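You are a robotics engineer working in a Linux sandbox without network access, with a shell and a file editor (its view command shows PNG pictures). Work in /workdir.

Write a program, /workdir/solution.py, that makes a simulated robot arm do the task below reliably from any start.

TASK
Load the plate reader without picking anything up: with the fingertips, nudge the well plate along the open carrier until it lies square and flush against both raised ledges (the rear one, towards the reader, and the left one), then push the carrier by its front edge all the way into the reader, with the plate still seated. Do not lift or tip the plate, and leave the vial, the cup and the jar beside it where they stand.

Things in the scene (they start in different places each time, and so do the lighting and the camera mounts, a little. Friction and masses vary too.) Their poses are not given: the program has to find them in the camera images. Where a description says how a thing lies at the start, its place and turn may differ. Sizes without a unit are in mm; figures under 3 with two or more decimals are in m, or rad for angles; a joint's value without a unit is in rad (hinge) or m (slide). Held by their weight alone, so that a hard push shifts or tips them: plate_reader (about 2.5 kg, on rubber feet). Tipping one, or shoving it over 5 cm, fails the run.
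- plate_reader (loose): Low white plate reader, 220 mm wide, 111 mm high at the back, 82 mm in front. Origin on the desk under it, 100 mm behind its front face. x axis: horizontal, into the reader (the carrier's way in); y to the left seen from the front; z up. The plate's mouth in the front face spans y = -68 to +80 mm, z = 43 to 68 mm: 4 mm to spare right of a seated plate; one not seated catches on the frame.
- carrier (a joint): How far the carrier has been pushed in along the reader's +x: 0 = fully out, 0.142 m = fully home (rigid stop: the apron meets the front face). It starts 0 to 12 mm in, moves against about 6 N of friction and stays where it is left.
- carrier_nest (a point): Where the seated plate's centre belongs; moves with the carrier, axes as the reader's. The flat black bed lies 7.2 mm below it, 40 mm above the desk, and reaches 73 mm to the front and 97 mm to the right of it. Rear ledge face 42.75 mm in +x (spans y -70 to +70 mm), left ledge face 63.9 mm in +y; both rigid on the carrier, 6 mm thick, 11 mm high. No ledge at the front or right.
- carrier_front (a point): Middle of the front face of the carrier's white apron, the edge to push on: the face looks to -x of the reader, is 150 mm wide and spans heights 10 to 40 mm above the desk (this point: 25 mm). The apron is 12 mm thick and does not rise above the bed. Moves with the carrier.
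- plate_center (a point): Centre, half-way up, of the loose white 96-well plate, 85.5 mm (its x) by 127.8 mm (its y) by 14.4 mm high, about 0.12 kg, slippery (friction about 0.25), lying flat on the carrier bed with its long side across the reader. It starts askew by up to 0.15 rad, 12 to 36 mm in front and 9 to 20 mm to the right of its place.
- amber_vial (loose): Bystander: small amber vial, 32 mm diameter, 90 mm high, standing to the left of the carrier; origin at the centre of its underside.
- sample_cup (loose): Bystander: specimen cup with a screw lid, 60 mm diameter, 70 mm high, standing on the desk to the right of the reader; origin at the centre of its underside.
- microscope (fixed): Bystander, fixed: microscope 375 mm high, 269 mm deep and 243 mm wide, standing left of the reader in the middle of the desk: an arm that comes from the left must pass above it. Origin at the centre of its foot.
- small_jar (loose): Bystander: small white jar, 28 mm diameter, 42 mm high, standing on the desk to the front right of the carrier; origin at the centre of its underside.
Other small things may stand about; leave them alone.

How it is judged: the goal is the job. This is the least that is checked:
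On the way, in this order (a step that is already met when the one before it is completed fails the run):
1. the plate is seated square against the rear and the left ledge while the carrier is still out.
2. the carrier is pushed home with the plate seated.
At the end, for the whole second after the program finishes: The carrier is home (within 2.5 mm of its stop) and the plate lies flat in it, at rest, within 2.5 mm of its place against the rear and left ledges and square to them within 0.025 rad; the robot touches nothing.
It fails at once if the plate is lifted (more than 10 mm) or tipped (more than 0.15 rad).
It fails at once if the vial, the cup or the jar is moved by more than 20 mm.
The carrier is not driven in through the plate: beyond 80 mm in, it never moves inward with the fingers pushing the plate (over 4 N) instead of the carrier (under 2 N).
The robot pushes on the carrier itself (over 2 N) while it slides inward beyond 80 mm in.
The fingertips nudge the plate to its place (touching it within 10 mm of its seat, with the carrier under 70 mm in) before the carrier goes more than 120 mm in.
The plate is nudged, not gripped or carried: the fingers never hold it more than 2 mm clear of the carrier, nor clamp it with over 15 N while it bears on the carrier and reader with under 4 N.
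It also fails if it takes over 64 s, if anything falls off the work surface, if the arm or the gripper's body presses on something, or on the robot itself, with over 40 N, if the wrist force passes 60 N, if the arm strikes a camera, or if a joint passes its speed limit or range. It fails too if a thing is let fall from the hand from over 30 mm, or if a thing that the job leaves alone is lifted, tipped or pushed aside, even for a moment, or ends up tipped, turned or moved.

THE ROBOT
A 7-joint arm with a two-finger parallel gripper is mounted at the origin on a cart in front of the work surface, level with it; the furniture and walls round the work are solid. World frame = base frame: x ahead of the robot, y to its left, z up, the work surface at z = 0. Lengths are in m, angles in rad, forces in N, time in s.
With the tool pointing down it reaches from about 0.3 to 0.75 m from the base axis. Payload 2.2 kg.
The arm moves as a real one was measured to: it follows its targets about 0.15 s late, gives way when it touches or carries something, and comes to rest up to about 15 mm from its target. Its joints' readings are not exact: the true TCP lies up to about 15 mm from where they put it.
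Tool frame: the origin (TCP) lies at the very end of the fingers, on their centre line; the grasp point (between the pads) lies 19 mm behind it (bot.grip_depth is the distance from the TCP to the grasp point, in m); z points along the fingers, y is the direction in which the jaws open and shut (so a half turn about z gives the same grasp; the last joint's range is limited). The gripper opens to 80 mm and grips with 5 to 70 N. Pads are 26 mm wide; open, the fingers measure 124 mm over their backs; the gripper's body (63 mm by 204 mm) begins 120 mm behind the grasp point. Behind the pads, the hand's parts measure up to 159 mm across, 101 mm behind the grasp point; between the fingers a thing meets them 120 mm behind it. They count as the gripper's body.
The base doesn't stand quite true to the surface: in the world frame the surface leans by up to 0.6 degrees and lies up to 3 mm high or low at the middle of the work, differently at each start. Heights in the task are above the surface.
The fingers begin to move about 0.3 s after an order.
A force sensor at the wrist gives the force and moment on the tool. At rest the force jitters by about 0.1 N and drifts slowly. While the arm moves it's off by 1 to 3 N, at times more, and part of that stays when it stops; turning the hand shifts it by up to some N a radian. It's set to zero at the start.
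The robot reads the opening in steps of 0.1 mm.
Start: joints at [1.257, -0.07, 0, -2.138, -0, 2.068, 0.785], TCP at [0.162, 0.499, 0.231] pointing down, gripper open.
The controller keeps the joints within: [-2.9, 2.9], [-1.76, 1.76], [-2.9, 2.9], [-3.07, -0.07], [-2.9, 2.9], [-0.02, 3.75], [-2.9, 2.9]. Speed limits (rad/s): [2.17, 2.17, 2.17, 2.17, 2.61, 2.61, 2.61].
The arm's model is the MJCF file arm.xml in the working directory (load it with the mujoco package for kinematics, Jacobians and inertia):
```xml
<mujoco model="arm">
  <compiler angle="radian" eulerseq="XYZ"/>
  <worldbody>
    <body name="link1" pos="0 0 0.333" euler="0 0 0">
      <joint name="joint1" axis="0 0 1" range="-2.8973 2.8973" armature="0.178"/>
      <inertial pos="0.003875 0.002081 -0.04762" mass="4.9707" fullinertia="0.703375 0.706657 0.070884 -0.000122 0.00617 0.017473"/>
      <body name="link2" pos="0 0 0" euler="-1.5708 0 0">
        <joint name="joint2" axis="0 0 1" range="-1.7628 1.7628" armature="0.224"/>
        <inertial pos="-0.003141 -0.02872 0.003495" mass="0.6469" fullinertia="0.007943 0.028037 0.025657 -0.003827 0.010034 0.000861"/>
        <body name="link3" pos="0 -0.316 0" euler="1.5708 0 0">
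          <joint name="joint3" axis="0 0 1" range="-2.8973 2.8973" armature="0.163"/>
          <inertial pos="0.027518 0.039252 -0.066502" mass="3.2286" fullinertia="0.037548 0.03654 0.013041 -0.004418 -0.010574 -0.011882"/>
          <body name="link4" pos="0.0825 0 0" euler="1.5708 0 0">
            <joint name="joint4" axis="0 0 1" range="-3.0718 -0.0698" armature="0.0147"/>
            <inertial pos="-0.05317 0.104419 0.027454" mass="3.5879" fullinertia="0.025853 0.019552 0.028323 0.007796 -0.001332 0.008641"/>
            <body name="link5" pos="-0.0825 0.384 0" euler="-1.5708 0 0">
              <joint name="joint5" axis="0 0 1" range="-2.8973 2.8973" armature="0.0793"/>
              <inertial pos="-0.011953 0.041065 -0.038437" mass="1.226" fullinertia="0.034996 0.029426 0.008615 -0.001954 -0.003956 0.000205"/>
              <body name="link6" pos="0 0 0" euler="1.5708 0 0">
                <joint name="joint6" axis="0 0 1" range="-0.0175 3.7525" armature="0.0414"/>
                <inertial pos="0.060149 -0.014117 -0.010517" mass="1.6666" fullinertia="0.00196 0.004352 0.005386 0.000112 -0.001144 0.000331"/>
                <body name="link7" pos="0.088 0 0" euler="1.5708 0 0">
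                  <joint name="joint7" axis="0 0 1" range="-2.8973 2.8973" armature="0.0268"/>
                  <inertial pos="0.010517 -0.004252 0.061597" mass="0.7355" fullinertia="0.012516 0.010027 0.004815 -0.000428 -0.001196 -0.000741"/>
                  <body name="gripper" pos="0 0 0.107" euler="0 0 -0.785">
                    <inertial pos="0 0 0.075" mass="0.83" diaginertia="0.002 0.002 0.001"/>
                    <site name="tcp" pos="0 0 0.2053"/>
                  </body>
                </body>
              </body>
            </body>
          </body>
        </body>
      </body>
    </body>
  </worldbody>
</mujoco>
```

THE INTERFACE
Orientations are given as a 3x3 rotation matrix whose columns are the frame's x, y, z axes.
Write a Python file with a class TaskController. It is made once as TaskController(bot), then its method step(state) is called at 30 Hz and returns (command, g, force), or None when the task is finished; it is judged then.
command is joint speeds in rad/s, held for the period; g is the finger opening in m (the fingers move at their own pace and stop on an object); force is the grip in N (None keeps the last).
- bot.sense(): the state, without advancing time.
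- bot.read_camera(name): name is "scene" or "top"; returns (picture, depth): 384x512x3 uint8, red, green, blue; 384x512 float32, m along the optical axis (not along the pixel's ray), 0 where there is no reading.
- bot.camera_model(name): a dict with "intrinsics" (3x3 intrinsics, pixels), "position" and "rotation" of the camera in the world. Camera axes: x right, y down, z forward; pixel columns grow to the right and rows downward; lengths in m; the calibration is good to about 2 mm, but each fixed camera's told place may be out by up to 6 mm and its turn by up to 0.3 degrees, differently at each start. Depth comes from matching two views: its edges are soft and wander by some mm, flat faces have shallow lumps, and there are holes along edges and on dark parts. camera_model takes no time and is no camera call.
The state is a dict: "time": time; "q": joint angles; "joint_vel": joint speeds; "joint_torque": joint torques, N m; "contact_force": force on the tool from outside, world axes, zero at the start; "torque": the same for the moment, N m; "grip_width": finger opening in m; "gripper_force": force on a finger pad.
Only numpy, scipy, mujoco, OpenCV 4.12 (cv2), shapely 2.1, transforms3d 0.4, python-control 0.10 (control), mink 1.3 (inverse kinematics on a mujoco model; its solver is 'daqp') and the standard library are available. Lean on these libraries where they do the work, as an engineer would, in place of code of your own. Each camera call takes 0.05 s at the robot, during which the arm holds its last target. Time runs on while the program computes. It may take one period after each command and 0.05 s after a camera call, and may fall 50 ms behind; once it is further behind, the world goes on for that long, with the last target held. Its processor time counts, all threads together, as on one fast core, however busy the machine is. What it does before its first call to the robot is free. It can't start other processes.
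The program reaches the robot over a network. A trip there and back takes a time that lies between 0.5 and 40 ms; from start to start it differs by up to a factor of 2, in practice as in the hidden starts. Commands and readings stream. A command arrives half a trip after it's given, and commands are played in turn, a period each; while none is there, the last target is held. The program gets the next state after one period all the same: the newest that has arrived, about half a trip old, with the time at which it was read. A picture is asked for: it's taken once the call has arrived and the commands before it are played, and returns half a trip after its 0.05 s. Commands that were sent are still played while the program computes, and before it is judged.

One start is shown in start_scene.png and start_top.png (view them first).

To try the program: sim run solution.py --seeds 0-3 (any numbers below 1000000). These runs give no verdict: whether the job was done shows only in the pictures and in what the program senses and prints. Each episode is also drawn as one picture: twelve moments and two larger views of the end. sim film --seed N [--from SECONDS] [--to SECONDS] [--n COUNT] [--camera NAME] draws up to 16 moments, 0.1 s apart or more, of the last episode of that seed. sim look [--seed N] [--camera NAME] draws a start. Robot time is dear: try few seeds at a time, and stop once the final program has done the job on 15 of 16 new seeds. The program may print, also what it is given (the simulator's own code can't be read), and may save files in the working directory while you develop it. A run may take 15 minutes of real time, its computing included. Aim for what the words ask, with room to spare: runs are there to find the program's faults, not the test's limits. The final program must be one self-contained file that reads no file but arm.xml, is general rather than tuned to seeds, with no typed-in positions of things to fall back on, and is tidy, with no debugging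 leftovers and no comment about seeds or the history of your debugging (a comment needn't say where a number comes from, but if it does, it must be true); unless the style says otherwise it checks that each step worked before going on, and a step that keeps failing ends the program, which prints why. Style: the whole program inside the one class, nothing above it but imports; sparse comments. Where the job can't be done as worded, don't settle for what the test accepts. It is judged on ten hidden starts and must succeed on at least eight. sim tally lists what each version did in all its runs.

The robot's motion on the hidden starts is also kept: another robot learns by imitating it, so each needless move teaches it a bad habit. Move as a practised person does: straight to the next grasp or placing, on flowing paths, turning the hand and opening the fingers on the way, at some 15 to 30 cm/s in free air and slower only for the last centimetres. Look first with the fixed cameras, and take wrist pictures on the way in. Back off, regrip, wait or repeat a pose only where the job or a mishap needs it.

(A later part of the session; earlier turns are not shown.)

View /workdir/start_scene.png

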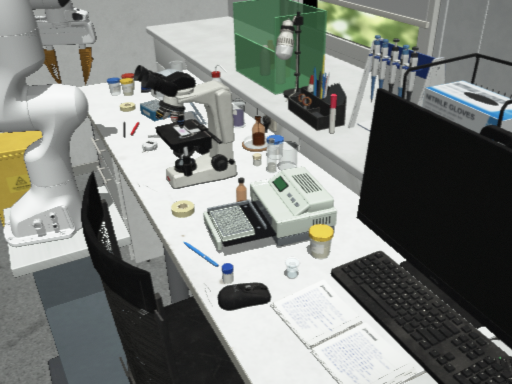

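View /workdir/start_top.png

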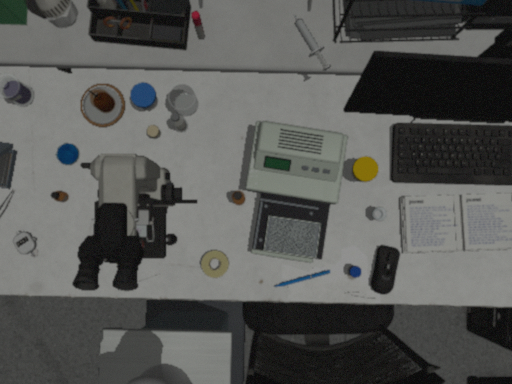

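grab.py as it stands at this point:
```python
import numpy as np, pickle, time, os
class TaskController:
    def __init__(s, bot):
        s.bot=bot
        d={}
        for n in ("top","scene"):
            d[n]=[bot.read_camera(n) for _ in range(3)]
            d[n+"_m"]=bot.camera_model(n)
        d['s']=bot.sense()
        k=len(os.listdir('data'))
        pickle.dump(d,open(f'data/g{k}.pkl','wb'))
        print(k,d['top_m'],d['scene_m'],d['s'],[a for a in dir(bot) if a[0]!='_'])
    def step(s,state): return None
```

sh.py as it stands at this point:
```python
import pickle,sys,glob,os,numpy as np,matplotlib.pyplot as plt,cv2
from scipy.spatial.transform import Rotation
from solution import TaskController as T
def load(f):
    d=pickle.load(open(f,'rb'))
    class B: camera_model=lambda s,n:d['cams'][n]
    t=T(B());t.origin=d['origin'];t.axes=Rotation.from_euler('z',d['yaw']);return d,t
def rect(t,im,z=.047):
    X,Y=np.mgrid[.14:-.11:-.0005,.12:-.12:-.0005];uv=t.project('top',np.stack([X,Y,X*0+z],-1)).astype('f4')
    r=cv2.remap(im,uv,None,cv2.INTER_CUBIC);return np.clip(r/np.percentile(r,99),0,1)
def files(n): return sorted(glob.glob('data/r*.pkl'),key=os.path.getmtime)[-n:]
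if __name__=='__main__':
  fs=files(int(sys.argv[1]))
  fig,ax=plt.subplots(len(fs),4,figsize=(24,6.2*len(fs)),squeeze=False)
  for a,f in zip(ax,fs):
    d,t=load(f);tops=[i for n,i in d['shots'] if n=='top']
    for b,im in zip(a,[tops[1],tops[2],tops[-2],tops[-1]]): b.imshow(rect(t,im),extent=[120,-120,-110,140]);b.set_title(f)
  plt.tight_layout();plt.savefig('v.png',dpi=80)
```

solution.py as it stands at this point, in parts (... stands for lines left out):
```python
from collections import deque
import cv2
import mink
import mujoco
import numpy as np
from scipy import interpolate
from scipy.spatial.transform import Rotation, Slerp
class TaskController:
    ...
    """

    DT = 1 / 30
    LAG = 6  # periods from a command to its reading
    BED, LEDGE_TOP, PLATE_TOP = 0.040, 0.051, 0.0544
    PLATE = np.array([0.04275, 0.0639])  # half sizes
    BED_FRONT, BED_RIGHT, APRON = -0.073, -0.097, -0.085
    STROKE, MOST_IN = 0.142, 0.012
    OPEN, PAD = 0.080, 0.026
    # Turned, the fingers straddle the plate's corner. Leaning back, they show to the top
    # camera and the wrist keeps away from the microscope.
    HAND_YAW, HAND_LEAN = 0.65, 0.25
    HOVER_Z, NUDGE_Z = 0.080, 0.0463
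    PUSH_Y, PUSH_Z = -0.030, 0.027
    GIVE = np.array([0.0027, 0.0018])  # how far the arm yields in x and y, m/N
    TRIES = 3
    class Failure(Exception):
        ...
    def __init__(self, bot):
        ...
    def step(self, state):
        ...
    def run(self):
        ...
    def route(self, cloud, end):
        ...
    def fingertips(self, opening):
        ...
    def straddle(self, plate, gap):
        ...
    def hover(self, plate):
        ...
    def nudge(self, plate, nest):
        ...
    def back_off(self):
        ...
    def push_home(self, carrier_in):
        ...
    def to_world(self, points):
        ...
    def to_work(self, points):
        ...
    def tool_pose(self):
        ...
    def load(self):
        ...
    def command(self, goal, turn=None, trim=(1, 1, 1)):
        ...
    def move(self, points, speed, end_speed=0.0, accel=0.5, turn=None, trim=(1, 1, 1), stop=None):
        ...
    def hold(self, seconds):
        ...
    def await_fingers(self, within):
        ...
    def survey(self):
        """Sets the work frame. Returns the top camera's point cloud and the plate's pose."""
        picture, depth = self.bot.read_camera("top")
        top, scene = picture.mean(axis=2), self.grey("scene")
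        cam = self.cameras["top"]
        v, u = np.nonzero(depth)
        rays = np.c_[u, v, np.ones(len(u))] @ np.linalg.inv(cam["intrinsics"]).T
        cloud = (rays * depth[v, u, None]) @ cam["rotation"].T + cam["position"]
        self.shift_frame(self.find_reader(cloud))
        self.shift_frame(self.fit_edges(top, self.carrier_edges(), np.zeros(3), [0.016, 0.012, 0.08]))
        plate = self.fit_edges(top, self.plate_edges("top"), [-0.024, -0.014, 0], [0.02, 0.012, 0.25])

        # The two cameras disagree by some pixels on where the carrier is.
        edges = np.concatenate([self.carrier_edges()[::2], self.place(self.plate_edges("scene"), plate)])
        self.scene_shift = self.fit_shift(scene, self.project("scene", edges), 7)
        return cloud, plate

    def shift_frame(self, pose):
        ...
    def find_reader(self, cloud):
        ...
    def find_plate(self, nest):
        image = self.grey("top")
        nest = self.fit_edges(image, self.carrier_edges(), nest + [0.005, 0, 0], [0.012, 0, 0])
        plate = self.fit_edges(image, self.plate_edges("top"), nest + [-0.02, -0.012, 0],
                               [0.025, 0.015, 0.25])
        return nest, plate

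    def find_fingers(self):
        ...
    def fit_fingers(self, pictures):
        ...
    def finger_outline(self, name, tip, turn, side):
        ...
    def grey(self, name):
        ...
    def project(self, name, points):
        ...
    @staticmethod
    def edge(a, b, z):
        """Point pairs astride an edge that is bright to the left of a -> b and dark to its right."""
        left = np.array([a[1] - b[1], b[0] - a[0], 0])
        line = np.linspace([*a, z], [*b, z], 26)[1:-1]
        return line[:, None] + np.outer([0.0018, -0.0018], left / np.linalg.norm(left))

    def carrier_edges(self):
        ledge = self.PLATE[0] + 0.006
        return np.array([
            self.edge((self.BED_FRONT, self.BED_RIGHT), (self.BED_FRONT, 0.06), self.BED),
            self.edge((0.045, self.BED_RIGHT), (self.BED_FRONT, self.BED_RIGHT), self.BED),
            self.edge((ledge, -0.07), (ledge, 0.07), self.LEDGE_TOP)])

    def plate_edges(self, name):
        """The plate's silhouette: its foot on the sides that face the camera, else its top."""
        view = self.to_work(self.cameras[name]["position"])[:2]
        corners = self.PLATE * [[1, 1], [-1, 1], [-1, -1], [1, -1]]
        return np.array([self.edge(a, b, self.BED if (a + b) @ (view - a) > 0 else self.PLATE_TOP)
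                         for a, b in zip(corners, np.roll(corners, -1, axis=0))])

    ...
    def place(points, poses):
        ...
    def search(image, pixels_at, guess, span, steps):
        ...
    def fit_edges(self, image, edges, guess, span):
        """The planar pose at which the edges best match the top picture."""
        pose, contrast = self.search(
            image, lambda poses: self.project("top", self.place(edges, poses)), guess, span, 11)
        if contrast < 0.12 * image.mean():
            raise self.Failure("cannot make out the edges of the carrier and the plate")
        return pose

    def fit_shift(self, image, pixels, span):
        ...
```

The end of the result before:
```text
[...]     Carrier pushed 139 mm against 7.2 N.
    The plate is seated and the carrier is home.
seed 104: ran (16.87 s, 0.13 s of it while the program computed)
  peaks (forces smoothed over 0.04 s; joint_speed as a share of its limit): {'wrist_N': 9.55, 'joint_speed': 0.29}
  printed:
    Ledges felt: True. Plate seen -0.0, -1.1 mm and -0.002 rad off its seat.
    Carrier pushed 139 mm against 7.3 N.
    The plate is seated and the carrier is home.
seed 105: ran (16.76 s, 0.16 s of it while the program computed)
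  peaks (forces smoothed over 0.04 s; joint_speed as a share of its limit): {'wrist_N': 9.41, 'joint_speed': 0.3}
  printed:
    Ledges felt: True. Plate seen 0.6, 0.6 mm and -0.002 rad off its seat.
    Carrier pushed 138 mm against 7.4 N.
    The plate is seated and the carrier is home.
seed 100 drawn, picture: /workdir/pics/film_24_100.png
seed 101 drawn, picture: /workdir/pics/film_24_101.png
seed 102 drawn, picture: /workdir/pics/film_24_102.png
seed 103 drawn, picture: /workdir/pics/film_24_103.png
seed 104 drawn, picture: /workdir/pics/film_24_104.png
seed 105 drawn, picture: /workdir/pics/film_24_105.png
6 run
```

```bash
cd /workdir; mkdir -p st; cat > grab.py <<'E'
import pickle
class TaskController:
    def __init__(s, bot):
        d={}
        for n in ("top","scene"):
            d[n]=[bot.read_camera(n)]; d[n+"_m"]=bot.camera_model(n)
        k=f"{d['top_m']['position'][0]*1e5:.0f}"
        pickle.dump(d,open(f'st/{k}.pkl','wb')); print(k)
    def step(s,state): return None
E
sim run grab.py --seeds 100-123 | grep -E '^seed|^    [0-9]' | paste - - | awk '{print $2,$NF}' > st/map; cp data/g?.pkl st/
cat > t2.py <<'E'
import pickle,glob,numpy as np,matplotlib.pyplot as plt
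from sh import *
np.set_printoptions(precision=3,suppress=True)
names=[l.split() for l in open('st/map')]+[(f'g{i}',f'g{i}') for i in range(6)]
def mk(k):
    d=pickle.load(open(f'st/{k}.pkl','rb'))
    class B:
        camera_model=lambda s,n:d[n+'_m']
        read_camera=lambda s,n:d[n][0]
    return d,T(B())
if __name__=='__main__':
  fig,ax=plt.subplots(5,6,figsize=(26,22));f2,a2=plt.subplots(5,6,figsize=(26,20))
  for a,b,(n,k) in zip(ax.flat,a2.flat,names):
    d,t=mk(k);_,p=t.survey();print(n,t.origin[:2],t.axes.as_rotvec()[2].round(3),p*[1e3,1e3,1],t.scene_shift)
    a.imshow(rect(t,d['top'][0][0]),extent=[120,-120,-110,140]);a.set_title(n);a.set_ylim(-100,80)
    E=np.concatenate([*t.carrier_edges(),*t.place(t.plate_edges('top'),p)]).mean(1)*1e3;a.plot(E[:,1],E[:,0],'r.',ms=2)
    px=t.scene_shift+t.project('scene',np.concatenate([*t.carrier_edges(),*t.place(t.plate_edges('scene'),p)]).mean(1));b.imshow(d['scene'][0][0]);b.plot(*px.T,'r.',ms=2);c=px.mean(0);b.set_xlim(c[0]-38,c[0]+38);b.set_ylim(c[1]+28,c[1]-28);b.set_title(n)
  fig.tight_layout();fig.savefig('v.png',dpi=75);f2.tight_layout();f2.savefig('v2.png',dpi=75)
E
python t2.py
```

View /workdir/v.png

```text
100: [ 0.473 -0.2  ] -0.267 [-27.718  -4.475   0.152] [ 1.785 -2.446]
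101: [ 0.462 -0.285] -0.107 [-16.532 -11.645   0.234] [-1.88   0.646]
102: [ 0.506 -0.204] -0.199 [-26.145  -2.275   0.247] [-2.5    0.768]
103: [ 0.504 -0.205] -0.103 [-24.553 -14.252   0.016] [1.213 4.666]
104: [ 0.453 -0.256] -0.242 [-19.03  -12.745   0.142] [2.393 1.451]
105: [ 0.506 -0.199] -0.143 [-25.292  -9.644   0.131] [-1.582 -0.026]
106: [ 0.454 -0.218] -0.176 [-33.279 -16.524   0.216] [-0.176 -2.064]
107: [ 0.436 -0.261] -0.074 [-27.372 -15.175   0.003] [0.38  0.643]
108: [ 0.455 -0.284] -0.175 [-25.492  -9.865   0.076] [-1.571 -0.116]
109: [ 0.44  -0.308] -0.185 [-28.075 -18.38    0.109] [-0.684 -3.908]
110: [ 0.441 -0.28 ] -0.14 [-16.763 -19.553  -0.021] [ 3.798 -0.251]
111: [ 0.442 -0.252] -0.094 [-32.311 -11.787   0.018] [-0.945 -2.267]
112: [ 0.449 -0.225] -0.274 [-19.105 -11.734   0.045] [1.42  2.941]
113: [ 0.452 -0.225] -0.107 [-17.513 -14.895  -0.039] [-4.4 -0.4]
114: [ 0.439 -0.273] -0.065 [-19.813 -10.16    0.069] [ 0.097 -4.077]
115: [ 0.478 -0.203] -0.05 [-22.57  -12.937   0.009] [1.459 0.843]
116: [ 0.455 -0.216] -0.015 [-22.383 -16.407   0.04 ] [-0.124  0.461]
117: [ 0.414 -0.277] -0.162 [-17.625 -13.808   0.055] [-0.176  1.537]
118: [ 0.449 -0.293] -0.226 [-29.292 -13.328   0.085] [-2.387  3.396]
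119: [ 0.456 -0.235] -0.248 [-31.793 -12.991   0.124] [-0.702  1.104]
120: [ 0.479 -0.236] -0.248 [-25.743 -17.258  -0.005] [0.218 0.031]
121: [ 0.483 -0.29 ] -0.119 [-21.38  -14.252   0.014] [ 0.297 -1.757]
122: [ 0.482 -0.212] -0.144 [-21.868  -9.782   0.188] [ 1.419 -1.402]
123: [ 0.491 -0.281] -0.222 [-16.319 -10.125   0.19 ] [-0.545 -0.17 ]
g0 [ 0.485 -0.214] -0.257 [-22.383 -18.278   0.035] [-3.126 -0.665]
g1 [ 0.492 -0.197] -0.111 [-19.455 -15.354   0.166] [-1.308  0.692]
g2 [ 0.459 -0.289] -0.272 [-22.646 -11.919   0.097] [-1.095 -2.282]
g3 [ 0.478 -0.231] 0.0 [-22.487 -11.645   0.098] [2.892 0.215]
g4 [ 0.468 -0.183] -0.26 [-26.57  -11.6     0.206] [-0.352 -1.265]
g5 [ 0.463 -0.21 ] -0.203 [-19.925 -16.592  -0.038] [0.    0.463]
```

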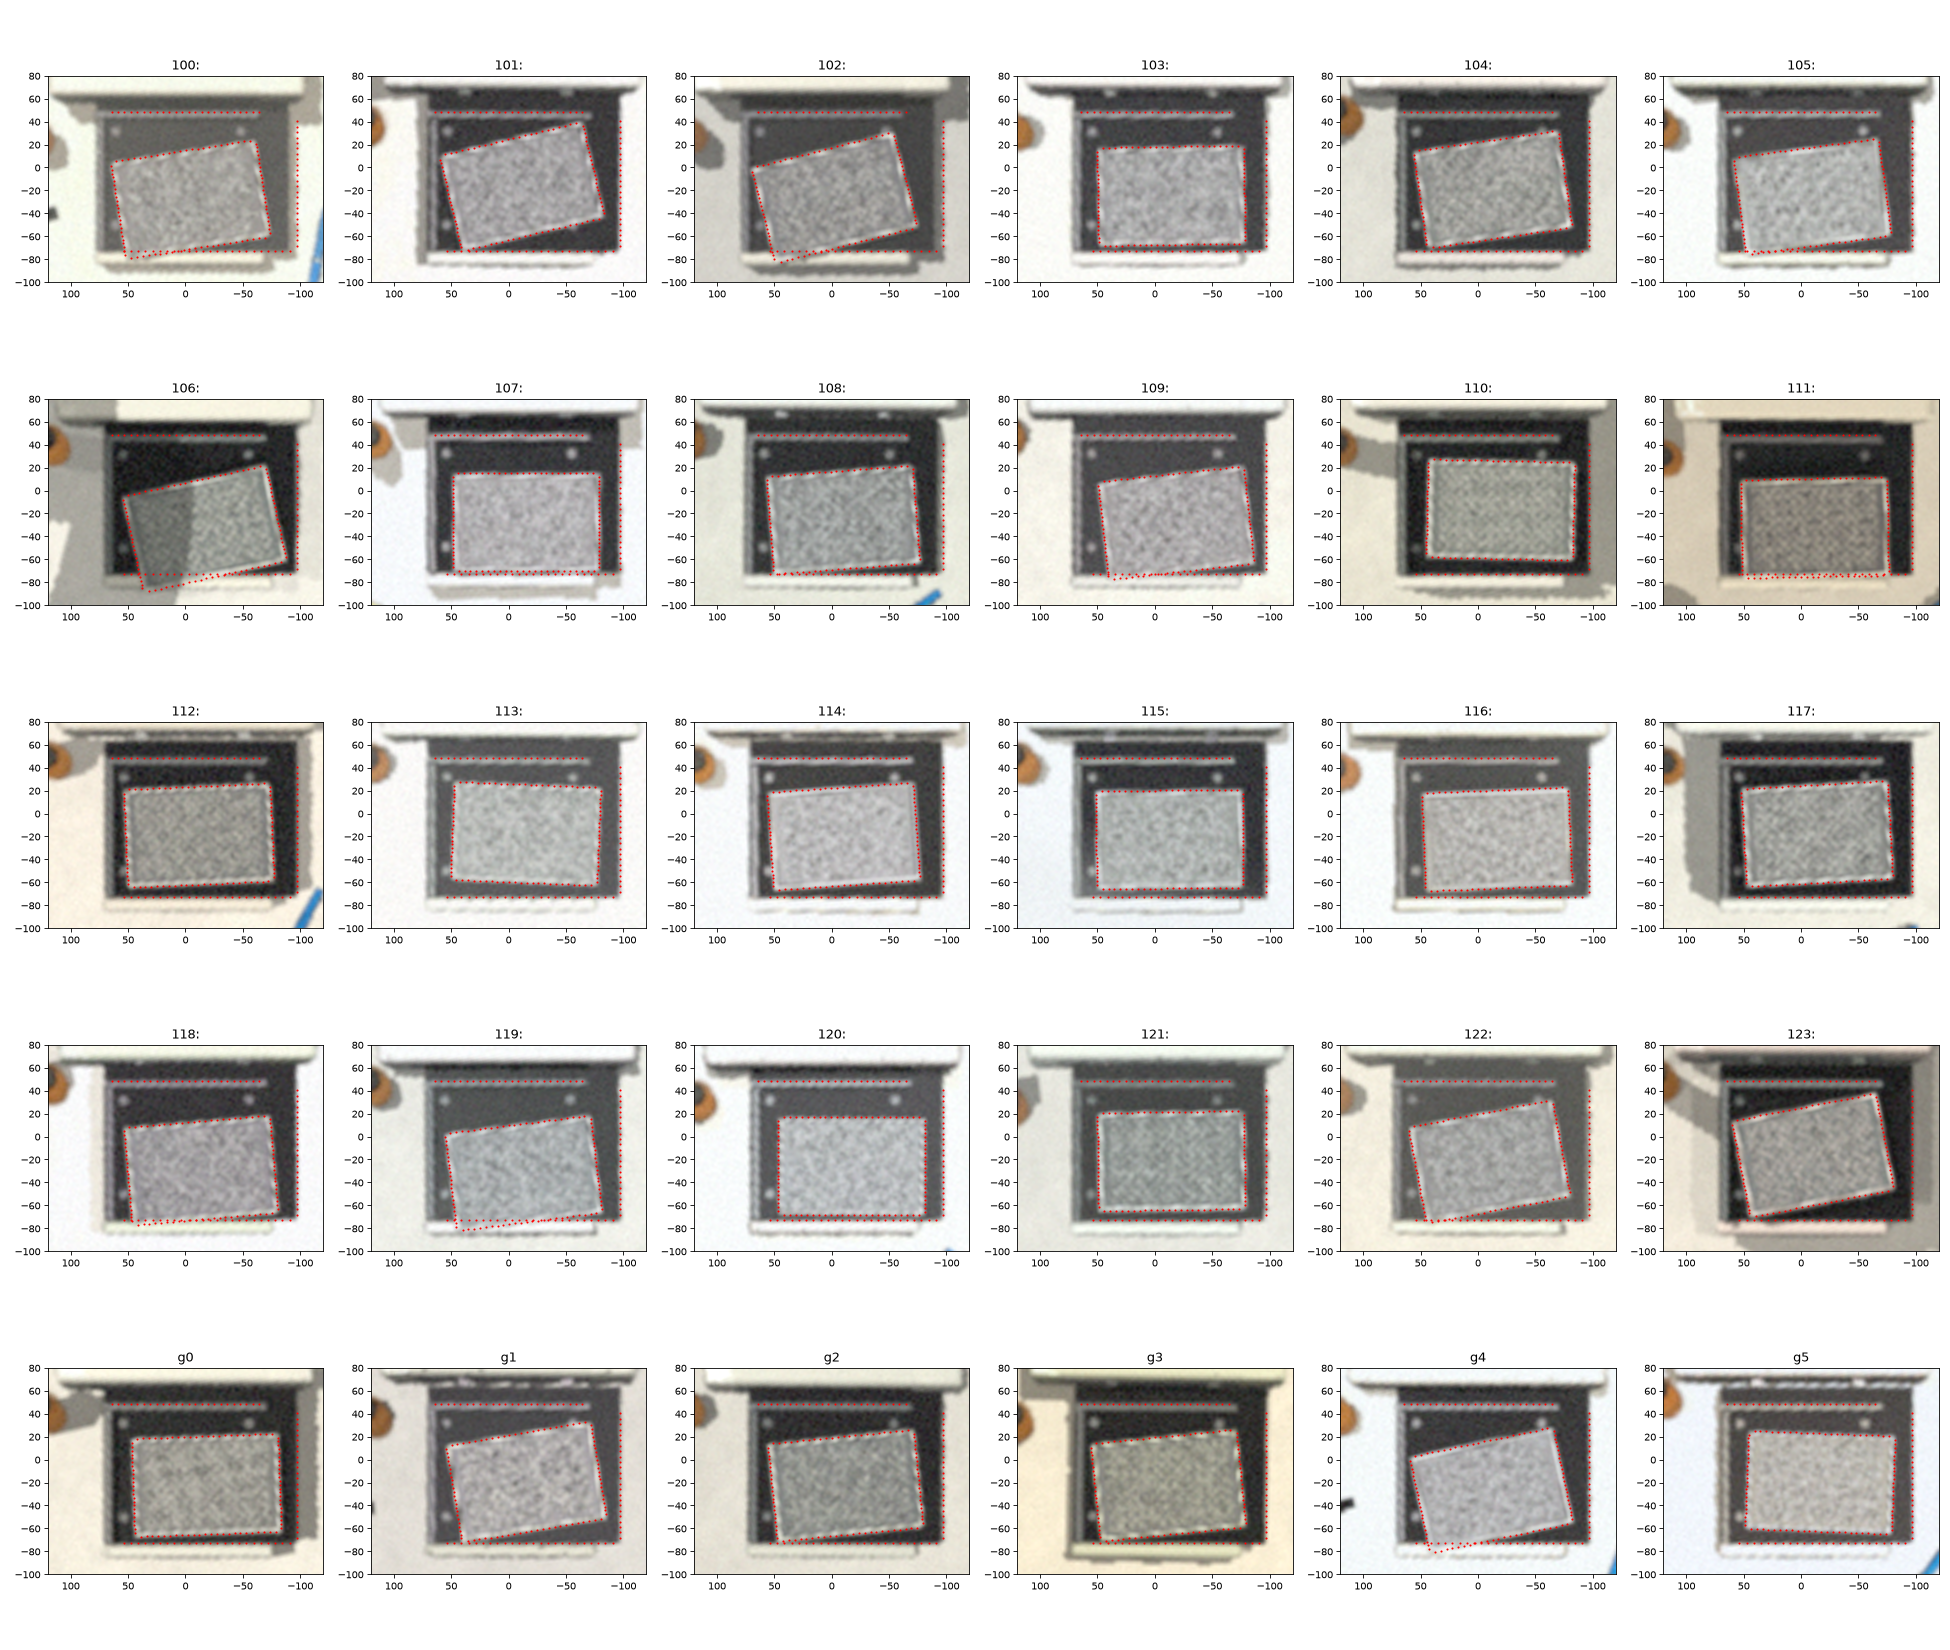

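```bash
cd /workdir; cat > t3.py <<'E'
from t2 import *
acc=[];rows=[]
def ring(c,r=.0045):
    a=np.arange(12)*np.pi/6;u=np.c_[np.cos(a),np.sin(a),0*a];return np.stack([np.r_[c,.04]+u*(r-.0022),np.r_[c,.04]+u*(r+.0022)],1)
for n,k in names:
    d,t=mk(k);_,p=t.survey();im=d['top'][0][0];g=im.mean(2)
    f=lambda E,s,g0=[0,0,0]:t.search(g,lambda P:t.project('top',t.place(E,P)),g0,s,15)[0]*1e3
    end=f(t.edge((.044,-.07),(.0475,-.07),.051),[0,.014,0])[1]
    dot=f(ring((.031,.054)),[.002,.002,0],[0,end/1e3,0])
    left=f(t.edge((-.06,.0639),(.04,.0639),.051),[0,.0016,0],[0,end/1e3,0])[1]
    r=rect(t,im,.095);m=np.clip(r[...,1]-1.3*r[...,0],0,None)
    X,Y=np.mgrid[.2:.08:-.0005,.11:-.02:-.0005];uv=t.project('top',np.stack([X,Y,X*0+.095],-1)).astype('f4');r=cv2.remap(im,uv,None,cv2.INTER_LINEAR).astype(float);m=r[...,1]>1.35*r[...,0]
    rows.append([end,dot[0],dot[1],left,Y[m].mean()*1e3]);print(n,np.round(rows[-1],1))
    if n[:3] not in('100','102'):acc.append(rect(t,im,.045))
R=np.array(rows);print(np.median(R,0));print(np.std(R[:,:,None]-R[:,None],0))
plt.figure(figsize=(12,12));plt.imshow(np.mean(acc,0),extent=[120,-120,-110,140]);plt.xticks(range(-120,121,10));plt.tight_layout();plt.savefig('v.png',dpi=80)
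E
python t3.py
```

View /workdir/v.png

View /workdir/v2.png

```text
100: [ 6.6  1.3  7.6  7.2 51.8]
101: [-2.3  1.6 -0.8 -1.2 42.9]
102: [ 8.4  1.1  9.6  8.4 53.3]
103: [ 1.4  1.3  1.2  0.5 44.7]
104: [-0.1  1.1 -0.  -1.3 43.7]
105: [ 0.6  1.9  1.9  1.2 46.1]
106: [-0.8  1.   1.1 -0.6 45.6]
107: [ 0.3  2.3  0.6 -0.3 44.8]
108: [ 3.1  2.4  5.2  4.8 48.5]
109: [-0.4  2.1  1.1  0.4 45.5]
110: [-1.2  0.5 -0.8 -1.  44. ]
111: [-0.3  0.7 -0.4 -1.1 44.2]
112: [-0.5  1.2  0.1 -1.2 44.1]
113: [-0.2  1.7  0.2 -0.2 43.7]
114: [-1.   1.   0.7  0.1 45.2]
115: [ 0.3  1.2  0.9  0.2 44.9]
116: [-0.8  1.3  0.4 -0.5 44.1]
117: [-1.6  1.  -0.  -1.4 43.8]
118: [-0.7  1.1  0.1 -1.  44.4]
119: [ 4.2  1.5  2.3  1.9 46.7]
120: [ 0.4  1.4  0.2 -0.8 44.8]
121: [ 0.6  1.6  1.   0.7 45.2]
122: [ 2.8  2.3  3.8  3.4 47.2]
123: [-0.9  1.  -0.2 -0.4 43.7]
g0 [-0.9  1.3  1.1 -0.2 44.7]
g1 [-0.9  2.   0.6 -0.4 44. ]
g2 [-0.3  1.7  2.   1.3 44.6]
g3 [-1.6  2.1 -1.  -1.5 41.5]
g4 [-0.5  1.6  0.5 -0.4 44.5]
g5 [-0.1  1.2 -0.2 -1.3 43.5]
[-0.298  1.31   0.594 -0.344 44.654]
[[0.    2.33  0.861 0.863 0.874]
 [2.33  0.    2.307 2.333 2.362]
 [0.861 2.307 0.    0.385 0.538]
 [0.863 2.333 0.385 0.    0.676]
 [0.874 2.362 0.538 0.676 0.   ]]
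```

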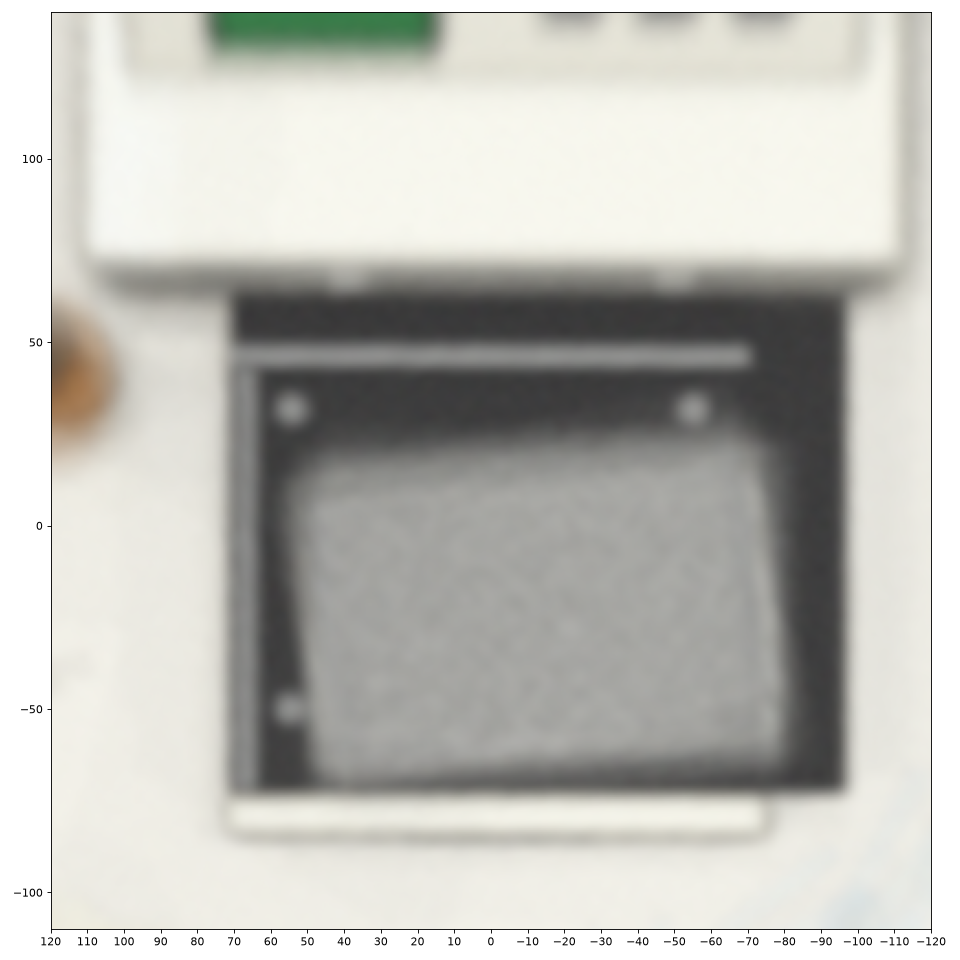

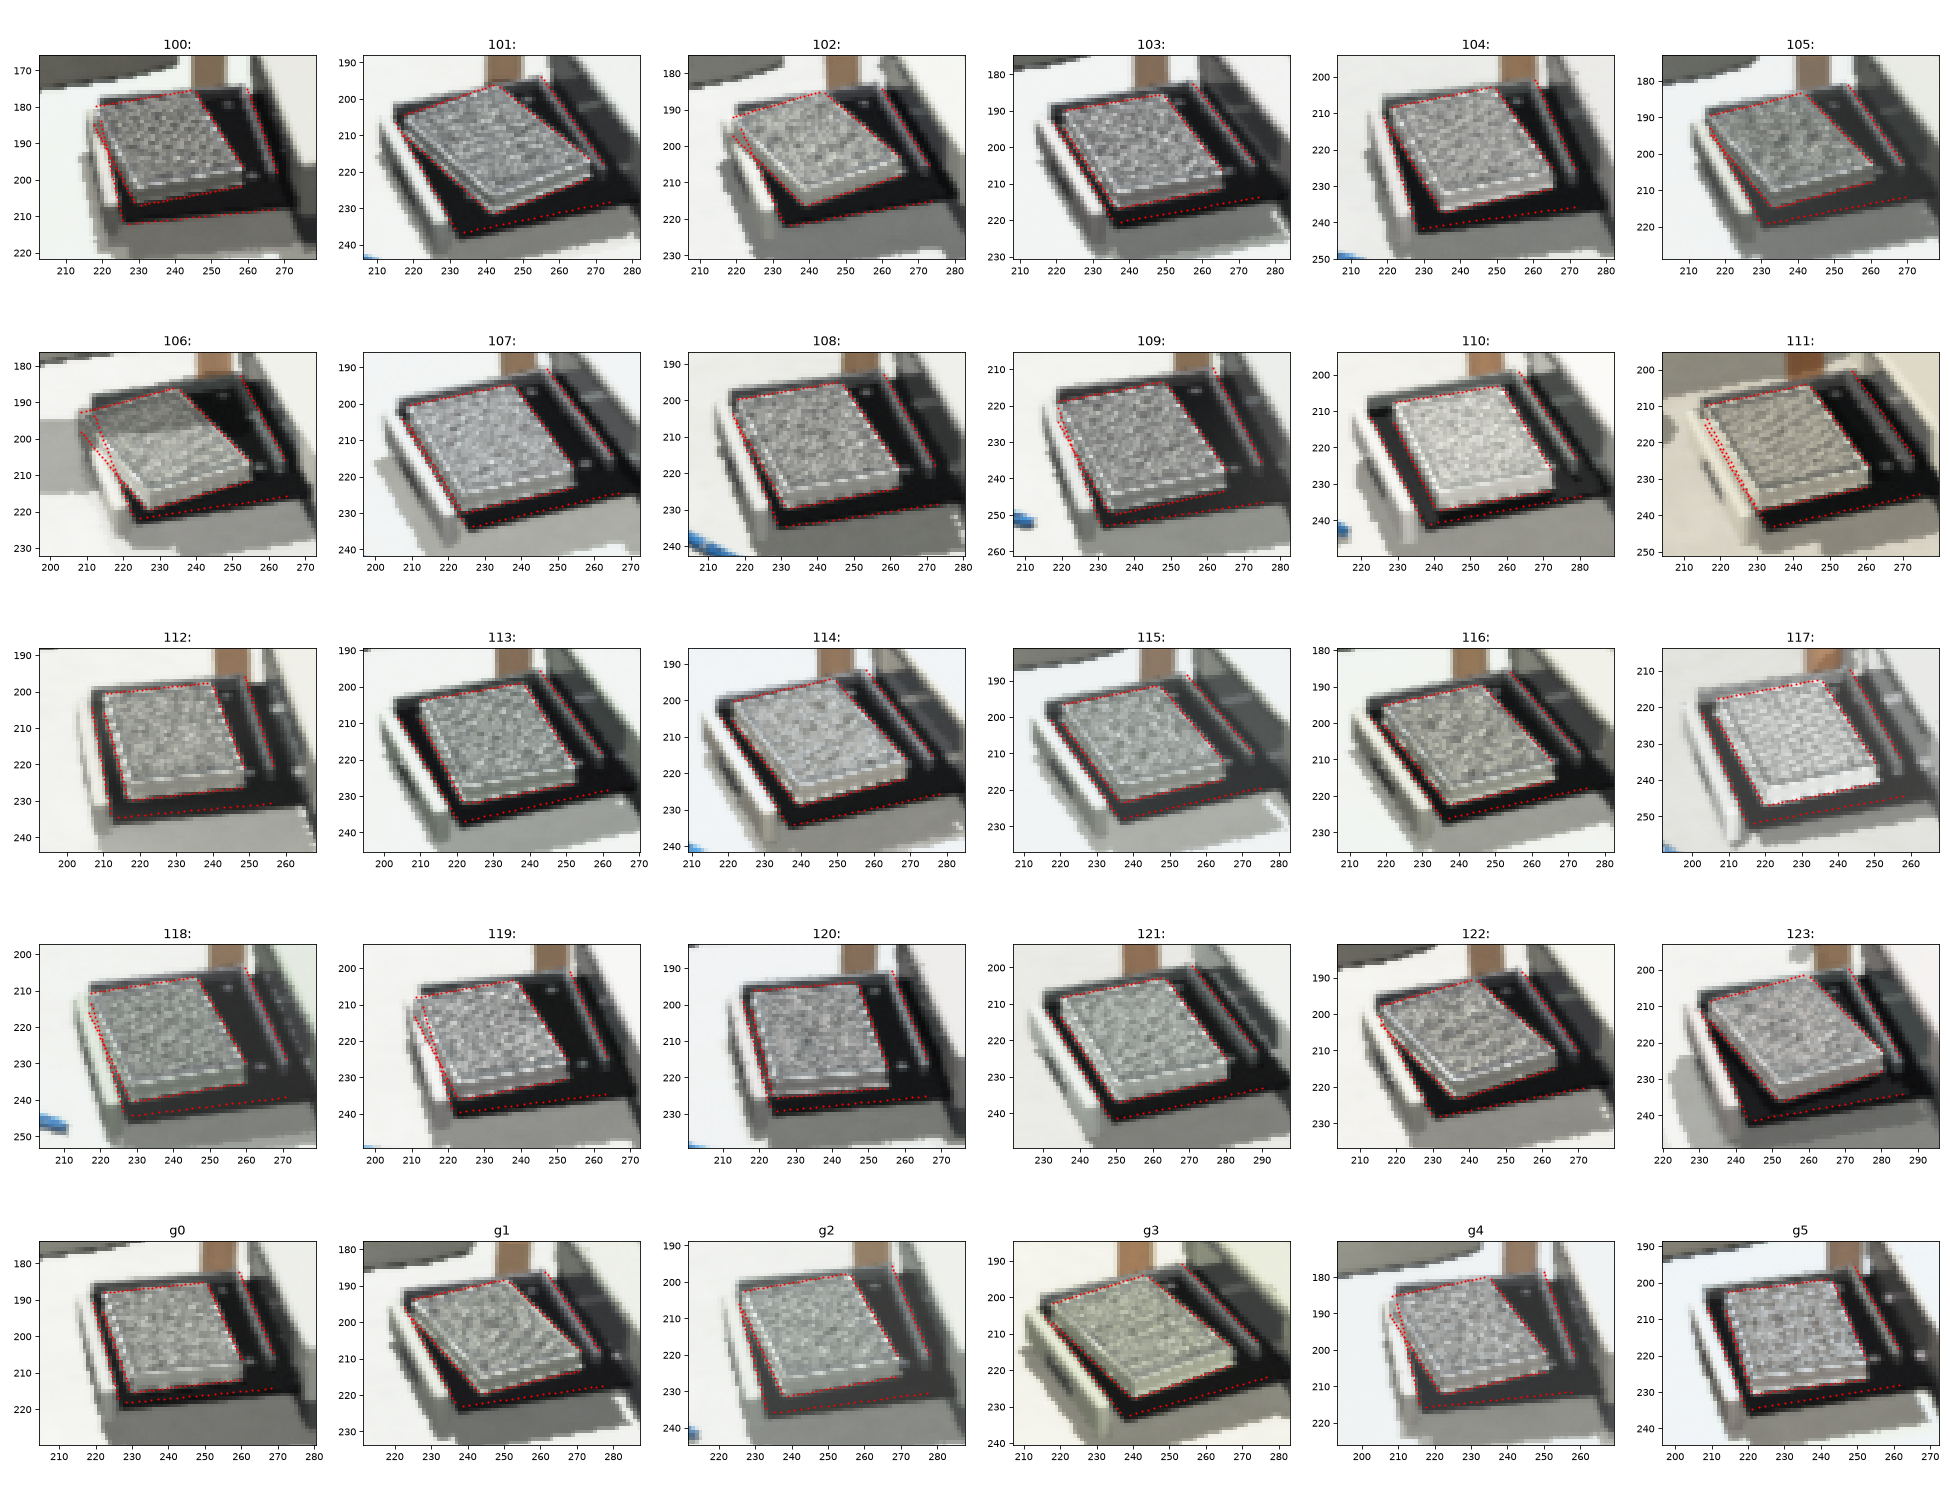

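```bash
cd /workdir; python - <<'E'
s=open('solution.py').read()
s=s.replace('''        self.shift_frame(self.fit_edges(top, self.carrier_edges(), np.zeros(3), [0.016, 0.012, 0.08]))
''','''        # The carrier's shadow can pass for its right edge, so marks on the bed have the last word.
        for names, span in (("front right ledge", [0.016, 0.012, 0.08]),
                            ("ledge_end", [0, 0.014, 0]),
                            ("front ledge ledge_face ledge_end left screw", [0.001, 0.0014, 0.012])):
            self.shift_frame(self.fit_edges(top, self.carrier_edges(names), np.zeros(3), span))
''')
s=s.replace('''        edges = np.concatenate([self.carrier_edges()[::2], self.place(self.plate_edges("scene"), plate)])
''','''        edges = np.concatenate([self.carrier_edges("front ledge"),
                                self.place(self.plate_edges("scene"), plate)])
''')
s=s.replace('self.carrier_edges(), nest + [0.005','self.carrier_edges("front ledge"), nest + [0.005')
a=s.index("    def carrier_edges");b=s.index("    def plate_edges")
s=s[:a]+'''    def carrier_edges(self, names):
        (rear, left), top, back = self.PLATE, self.LEDGE_TOP, self.PLATE[0] + 0.006
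        spokes = Rotation.from_euler("z", np.arange(24)[:, None] * np.pi / 12).apply([1, 0, 0])
        edges = {
            "front": self.edge((self.BED_FRONT, self.BED_RIGHT), (self.BED_FRONT, 0.06), self.BED),
            "right": self.edge((rear, self.BED_RIGHT), (self.BED_FRONT, self.BED_RIGHT), self.BED),
            "ledge": self.edge((back, -0.07), (back, 0.07), top),
            "ledge_face": self.edge((rear, 0.06), (rear, -0.07), top),
            "ledge_end": self.edge((rear + 0.0012, -0.07), (back - 0.0012, -0.07), top),
            "left": self.edge((-0.06, left), (0.04, left), top),
            "screw": [*self.SCREW, self.BED] + spokes[:, None] * [[0.0025], [0.0065]]}
        return np.array([edges[name] for name in names.split()])

'''+s[b:]
s=s.replace("    STROKE, MOST","    SCREW = (0.032, 0.055)  # bright screw head in the bed's rear left corner\n    STROKE, MOST")
s=s.replace("if contrast < 0.12 * image.mean()","if contrast < 0.06 * image.mean()")
open('solution.py','w').write(s)
E
cat > t4.py <<'E'
from t2 import *
rng=np.random.default_rng(0);out=[]
for n,k in names:
    res=[]
    for r in range(5):
        d,t=mk(k);cs=[];o=t.search
        def se(im,*a):
            q=o(im,*a);cs.append(q[1]/im.mean());return q
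        t.search=se
        if r:
            fr=t.find_reader;t.find_reader=lambda c:np.array(fr(c))+rng.uniform(-1,1,3)*[.004,.004,.025]
            im,dp=d['top'][0];d['top'][0]=(np.clip(im+rng.normal(0,2,im.shape),0,255).astype('u1'),dp)
        _,p=t.survey();res.append([*t.origin[:2]*1e3,t.axes.as_rotvec()[2]*100,*p[:2]*1e3])
        if not r:
            X,Y=np.mgrid[.2:.08:-.0005,.11:-.02:-.0005];uv=t.project('top',np.stack([X,Y,X*0+.095],-1)).astype('f4');q=cv2.remap(d['top'][0][0],uv,None,cv2.INTER_LINEAR).astype(float);l=Y[q[...,1]>1.35*q[...,0]].mean()*1e3;c0=np.round(cs[:4],2)
    print(n,np.round(res[0],1),'spread',np.ptp(res,axis=0).round(1),'lcd',round(l,1),c0);out.append(l)
print(np.mean(out),np.std(out))
for f in files(20):
    d,t=load(f);S=d['shots'];ref=t.origin,t.axes
    t.bot.read_camera=lambda n:(dict(S[:2])[n],np.ones((384,512)));t.find_reader=lambda c:(0,0,0);t.survey()
    t.grey=lambda n:[i for m,i in S if m=='top'][-2].mean(2);n,p=t.find_plate(np.zeros(3));print(f,(p-n)*[1e3,1e3,1],n[0]*1e3)
E
python t4.py
```

```text
100: [ 474.8 -193.2  -27.   -28.   -11.4] spread [0.1 0.2 0.5 0.1 0.4] lcd 45.2 [0.3  0.23 0.27 0.35]
101: [ 461.9 -286.2  -11.4  -16.3  -10.3] spread [0.1 0.2 0.4 0.2 0.3] lcd 45.3 [0.6  0.32 0.41 0.56]
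102: [ 507.5 -195.7  -19.9  -26.3  -10.6] spread [0.1 0.  0.3 0.3 0.1] lcd 44.8 [0.37 0.24 0.33 0.49]
103: [ 503.6 -204.2  -10.2  -24.7  -15.1] spread [0.2 0.2 0.1 0.2 0.1] lcd 43.7 [0.53 0.35 0.43 0.54]
104: [ 452.9 -256.6  -24.   -19.2  -11.9] spread [0.  0.2 0.2 0.2 0.3] lcd 44.3 [0.61 0.33 0.43 0.62]
105: [ 505.9 -197.9  -14.4  -25.5  -10.6] spread [0.2 0.2 0.3 0.2 0.2] lcd 45.4 [0.51 0.33 0.4  0.44]
106: [ 453.7 -218.4  -17.3  -33.   -15.7] spread [0.1 0.2 0.2 0.2 0.2] lcd 45.9 [0.43 0.43 0.33 0.48]
107: [ 436.1 -260.9   -7.8  -27.7  -15.4] spread [0.2 0.2 0.  0.1 0.1] lcd 45.5 [0.5  0.37 0.43 0.52]
108: [ 455.7 -279.7  -18.5  -25.6  -14.5] spread [0.1 0.2 0.4 0.1 0.2] lcd 45.3 [0.49 0.42 0.43 0.59]
109: [ 440.1 -307.5  -18.9  -28.5  -18.6] spread [0.1 0.1 0.4 0.1 0.3] lcd 45.8 [0.49 0.37 0.37 0.45]
110: [ 440.8 -281.5  -14.2  -16.3  -18.6] spread [0.1 0.1 0.  0.1 0.2] lcd 45.4 [0.57 0.38 0.46 0.72]
111: [ 441.5 -252.6   -9.4  -31.8  -10.8] spread [0.2 0.  0.6 0.2 0.2] lcd 45.0 [0.53 0.25 0.33 0.53]
112: [ 448.3 -225.5  -27.3  -19.   -10.7] spread [0.1 0.3 0.2 0.1 0.3] lcd 45.0 [0.52 0.33 0.42 0.63]
113: [ 452.3 -225.5  -11.   -17.6  -14.5] spread [0.1 0.2 0.2 0.1 0.2] lcd 44.5 [0.52 0.27 0.37 0.48]
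114: [ 438.9 -272.8   -6.3  -19.8  -10.1] spread [0.  0.1 0.2 0.  0.2] lcd 45.1 [0.63 0.41 0.51 0.57]
115: [ 477.4 -202.7   -5.   -22.4  -13.1] spread [0.1 0.  0.  0.1 0.1] lcd 44.7 [0.58 0.47 0.47 0.55]
116: [ 455.1 -216.6   -1.8  -22.4  -16. ] spread [0.  0.  0.2 0.1 0. ] lcd 45.1 [0.54 0.3  0.38 0.49]
117: [ 414.  -278.   -15.9  -17.4  -12.3] spread [0.1 0.3 0.  0.3 0.4] lcd 44.9 [0.68 0.43 0.49 0.69]
118: [ 448.5 -294.4  -21.9  -29.6  -12.1] spread [0.1 0.2 0.3 0.1 0.2] lcd 44.6 [0.51 0.37 0.38 0.46]
119: [ 456.6 -232.9  -24.3  -32.6  -14.8] spread [0.2 0.7 0.2 0.2 0.7] lcd 44.0 [0.43 0.19 0.3  0.4 ]
120: [ 478.7 -236.3  -24.5  -26.1  -16.8] spread [0.  0.2 0.1 0.1 0.2] lcd 44.8 [0.56 0.31 0.43 0.47]
121: [ 482.8 -289.2  -11.9  -21.3  -14.8] spread [0.  0.1 0.3 0.1 0.1] lcd 44.7 [0.49 0.2  0.31 0.56]
122: [ 482.4 -209.3  -14.6  -22.2  -13. ] spread [0.1 0.2 0.3 0.1 0.4] lcd 44.4 [0.39 0.24 0.29 0.44]
123: [ 491.2 -281.6  -22.5  -16.1   -9.5] spread [0.1 0.2 0.3 0.2 0.4] lcd 44.8 [0.53 0.47 0.48 0.69]
g0 [ 484.4 -214.7  -26.   -22.4  -18. ] spread [0.1 0.1 0.2 0.1 0.2] lcd 45.3 [0.48 0.37 0.45 0.63]
g1 [ 492.  -197.6  -11.4  -19.7  -14.7] spread [0.1 0.2 0.3 0.2 0.2] lcd 45.0 [0.52 0.42 0.42 0.56]
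g2 [ 459.3 -287.6  -27.5  -22.7  -13.3] spread [0.2 0.3 0.  0.2 0.4] lcd 43.9 [0.56 0.28 0.39 0.61]
g3 [ 477.6 -232.6   -0.4  -22.5  -10.2] spread [0.2 0.2 0.5 0.3 0.3] lcd 43.6 [0.58 0.32 0.4  0.6 ]
g4 [ 467.5 -183.2  -26.   -26.6  -11.1] spread [0.2 0.1 0.2 0.3 0.1] lcd 45.0 [0.56 0.44 0.46 0.53]
g5 [ 463.3 -211.1  -20.3  -19.9  -15.5] spread [0.1 0.2 0.3 0.2 0.2] lcd 44.6 [0.6  0.37 0.46 0.54]
44.85219424983825 0.5710851979697237
data/r459_289.pkl [-0.953 -0.233 -0.002] 0.5483648000000004
data/r478_231.pkl [-0.     0.084 -0.012] 0.4363904000000005
data/r492_197.pkl [ 0.389 -0.165 -0.   ] -0.0820095999999994
data/r468_183.pkl [-0.249 -0.408  0.   ] 0.10295552000000056
data/r485_214.pkl [-0.373 -0.436  0.001] -0.036390399999999413
data/r463_210.pkl [-0.    -0.399  0.001] 0.2373248000000005
data/r472_264.pkl [-0.14  -0.727  0.001] -0.16412415999999938
data/r455_290.pkl [-0.295 -0.333 -0.002] 0.07558400000000055
data/r435_285.pkl [-0.353 -0.093  0.012] 0.26718464000000053
```

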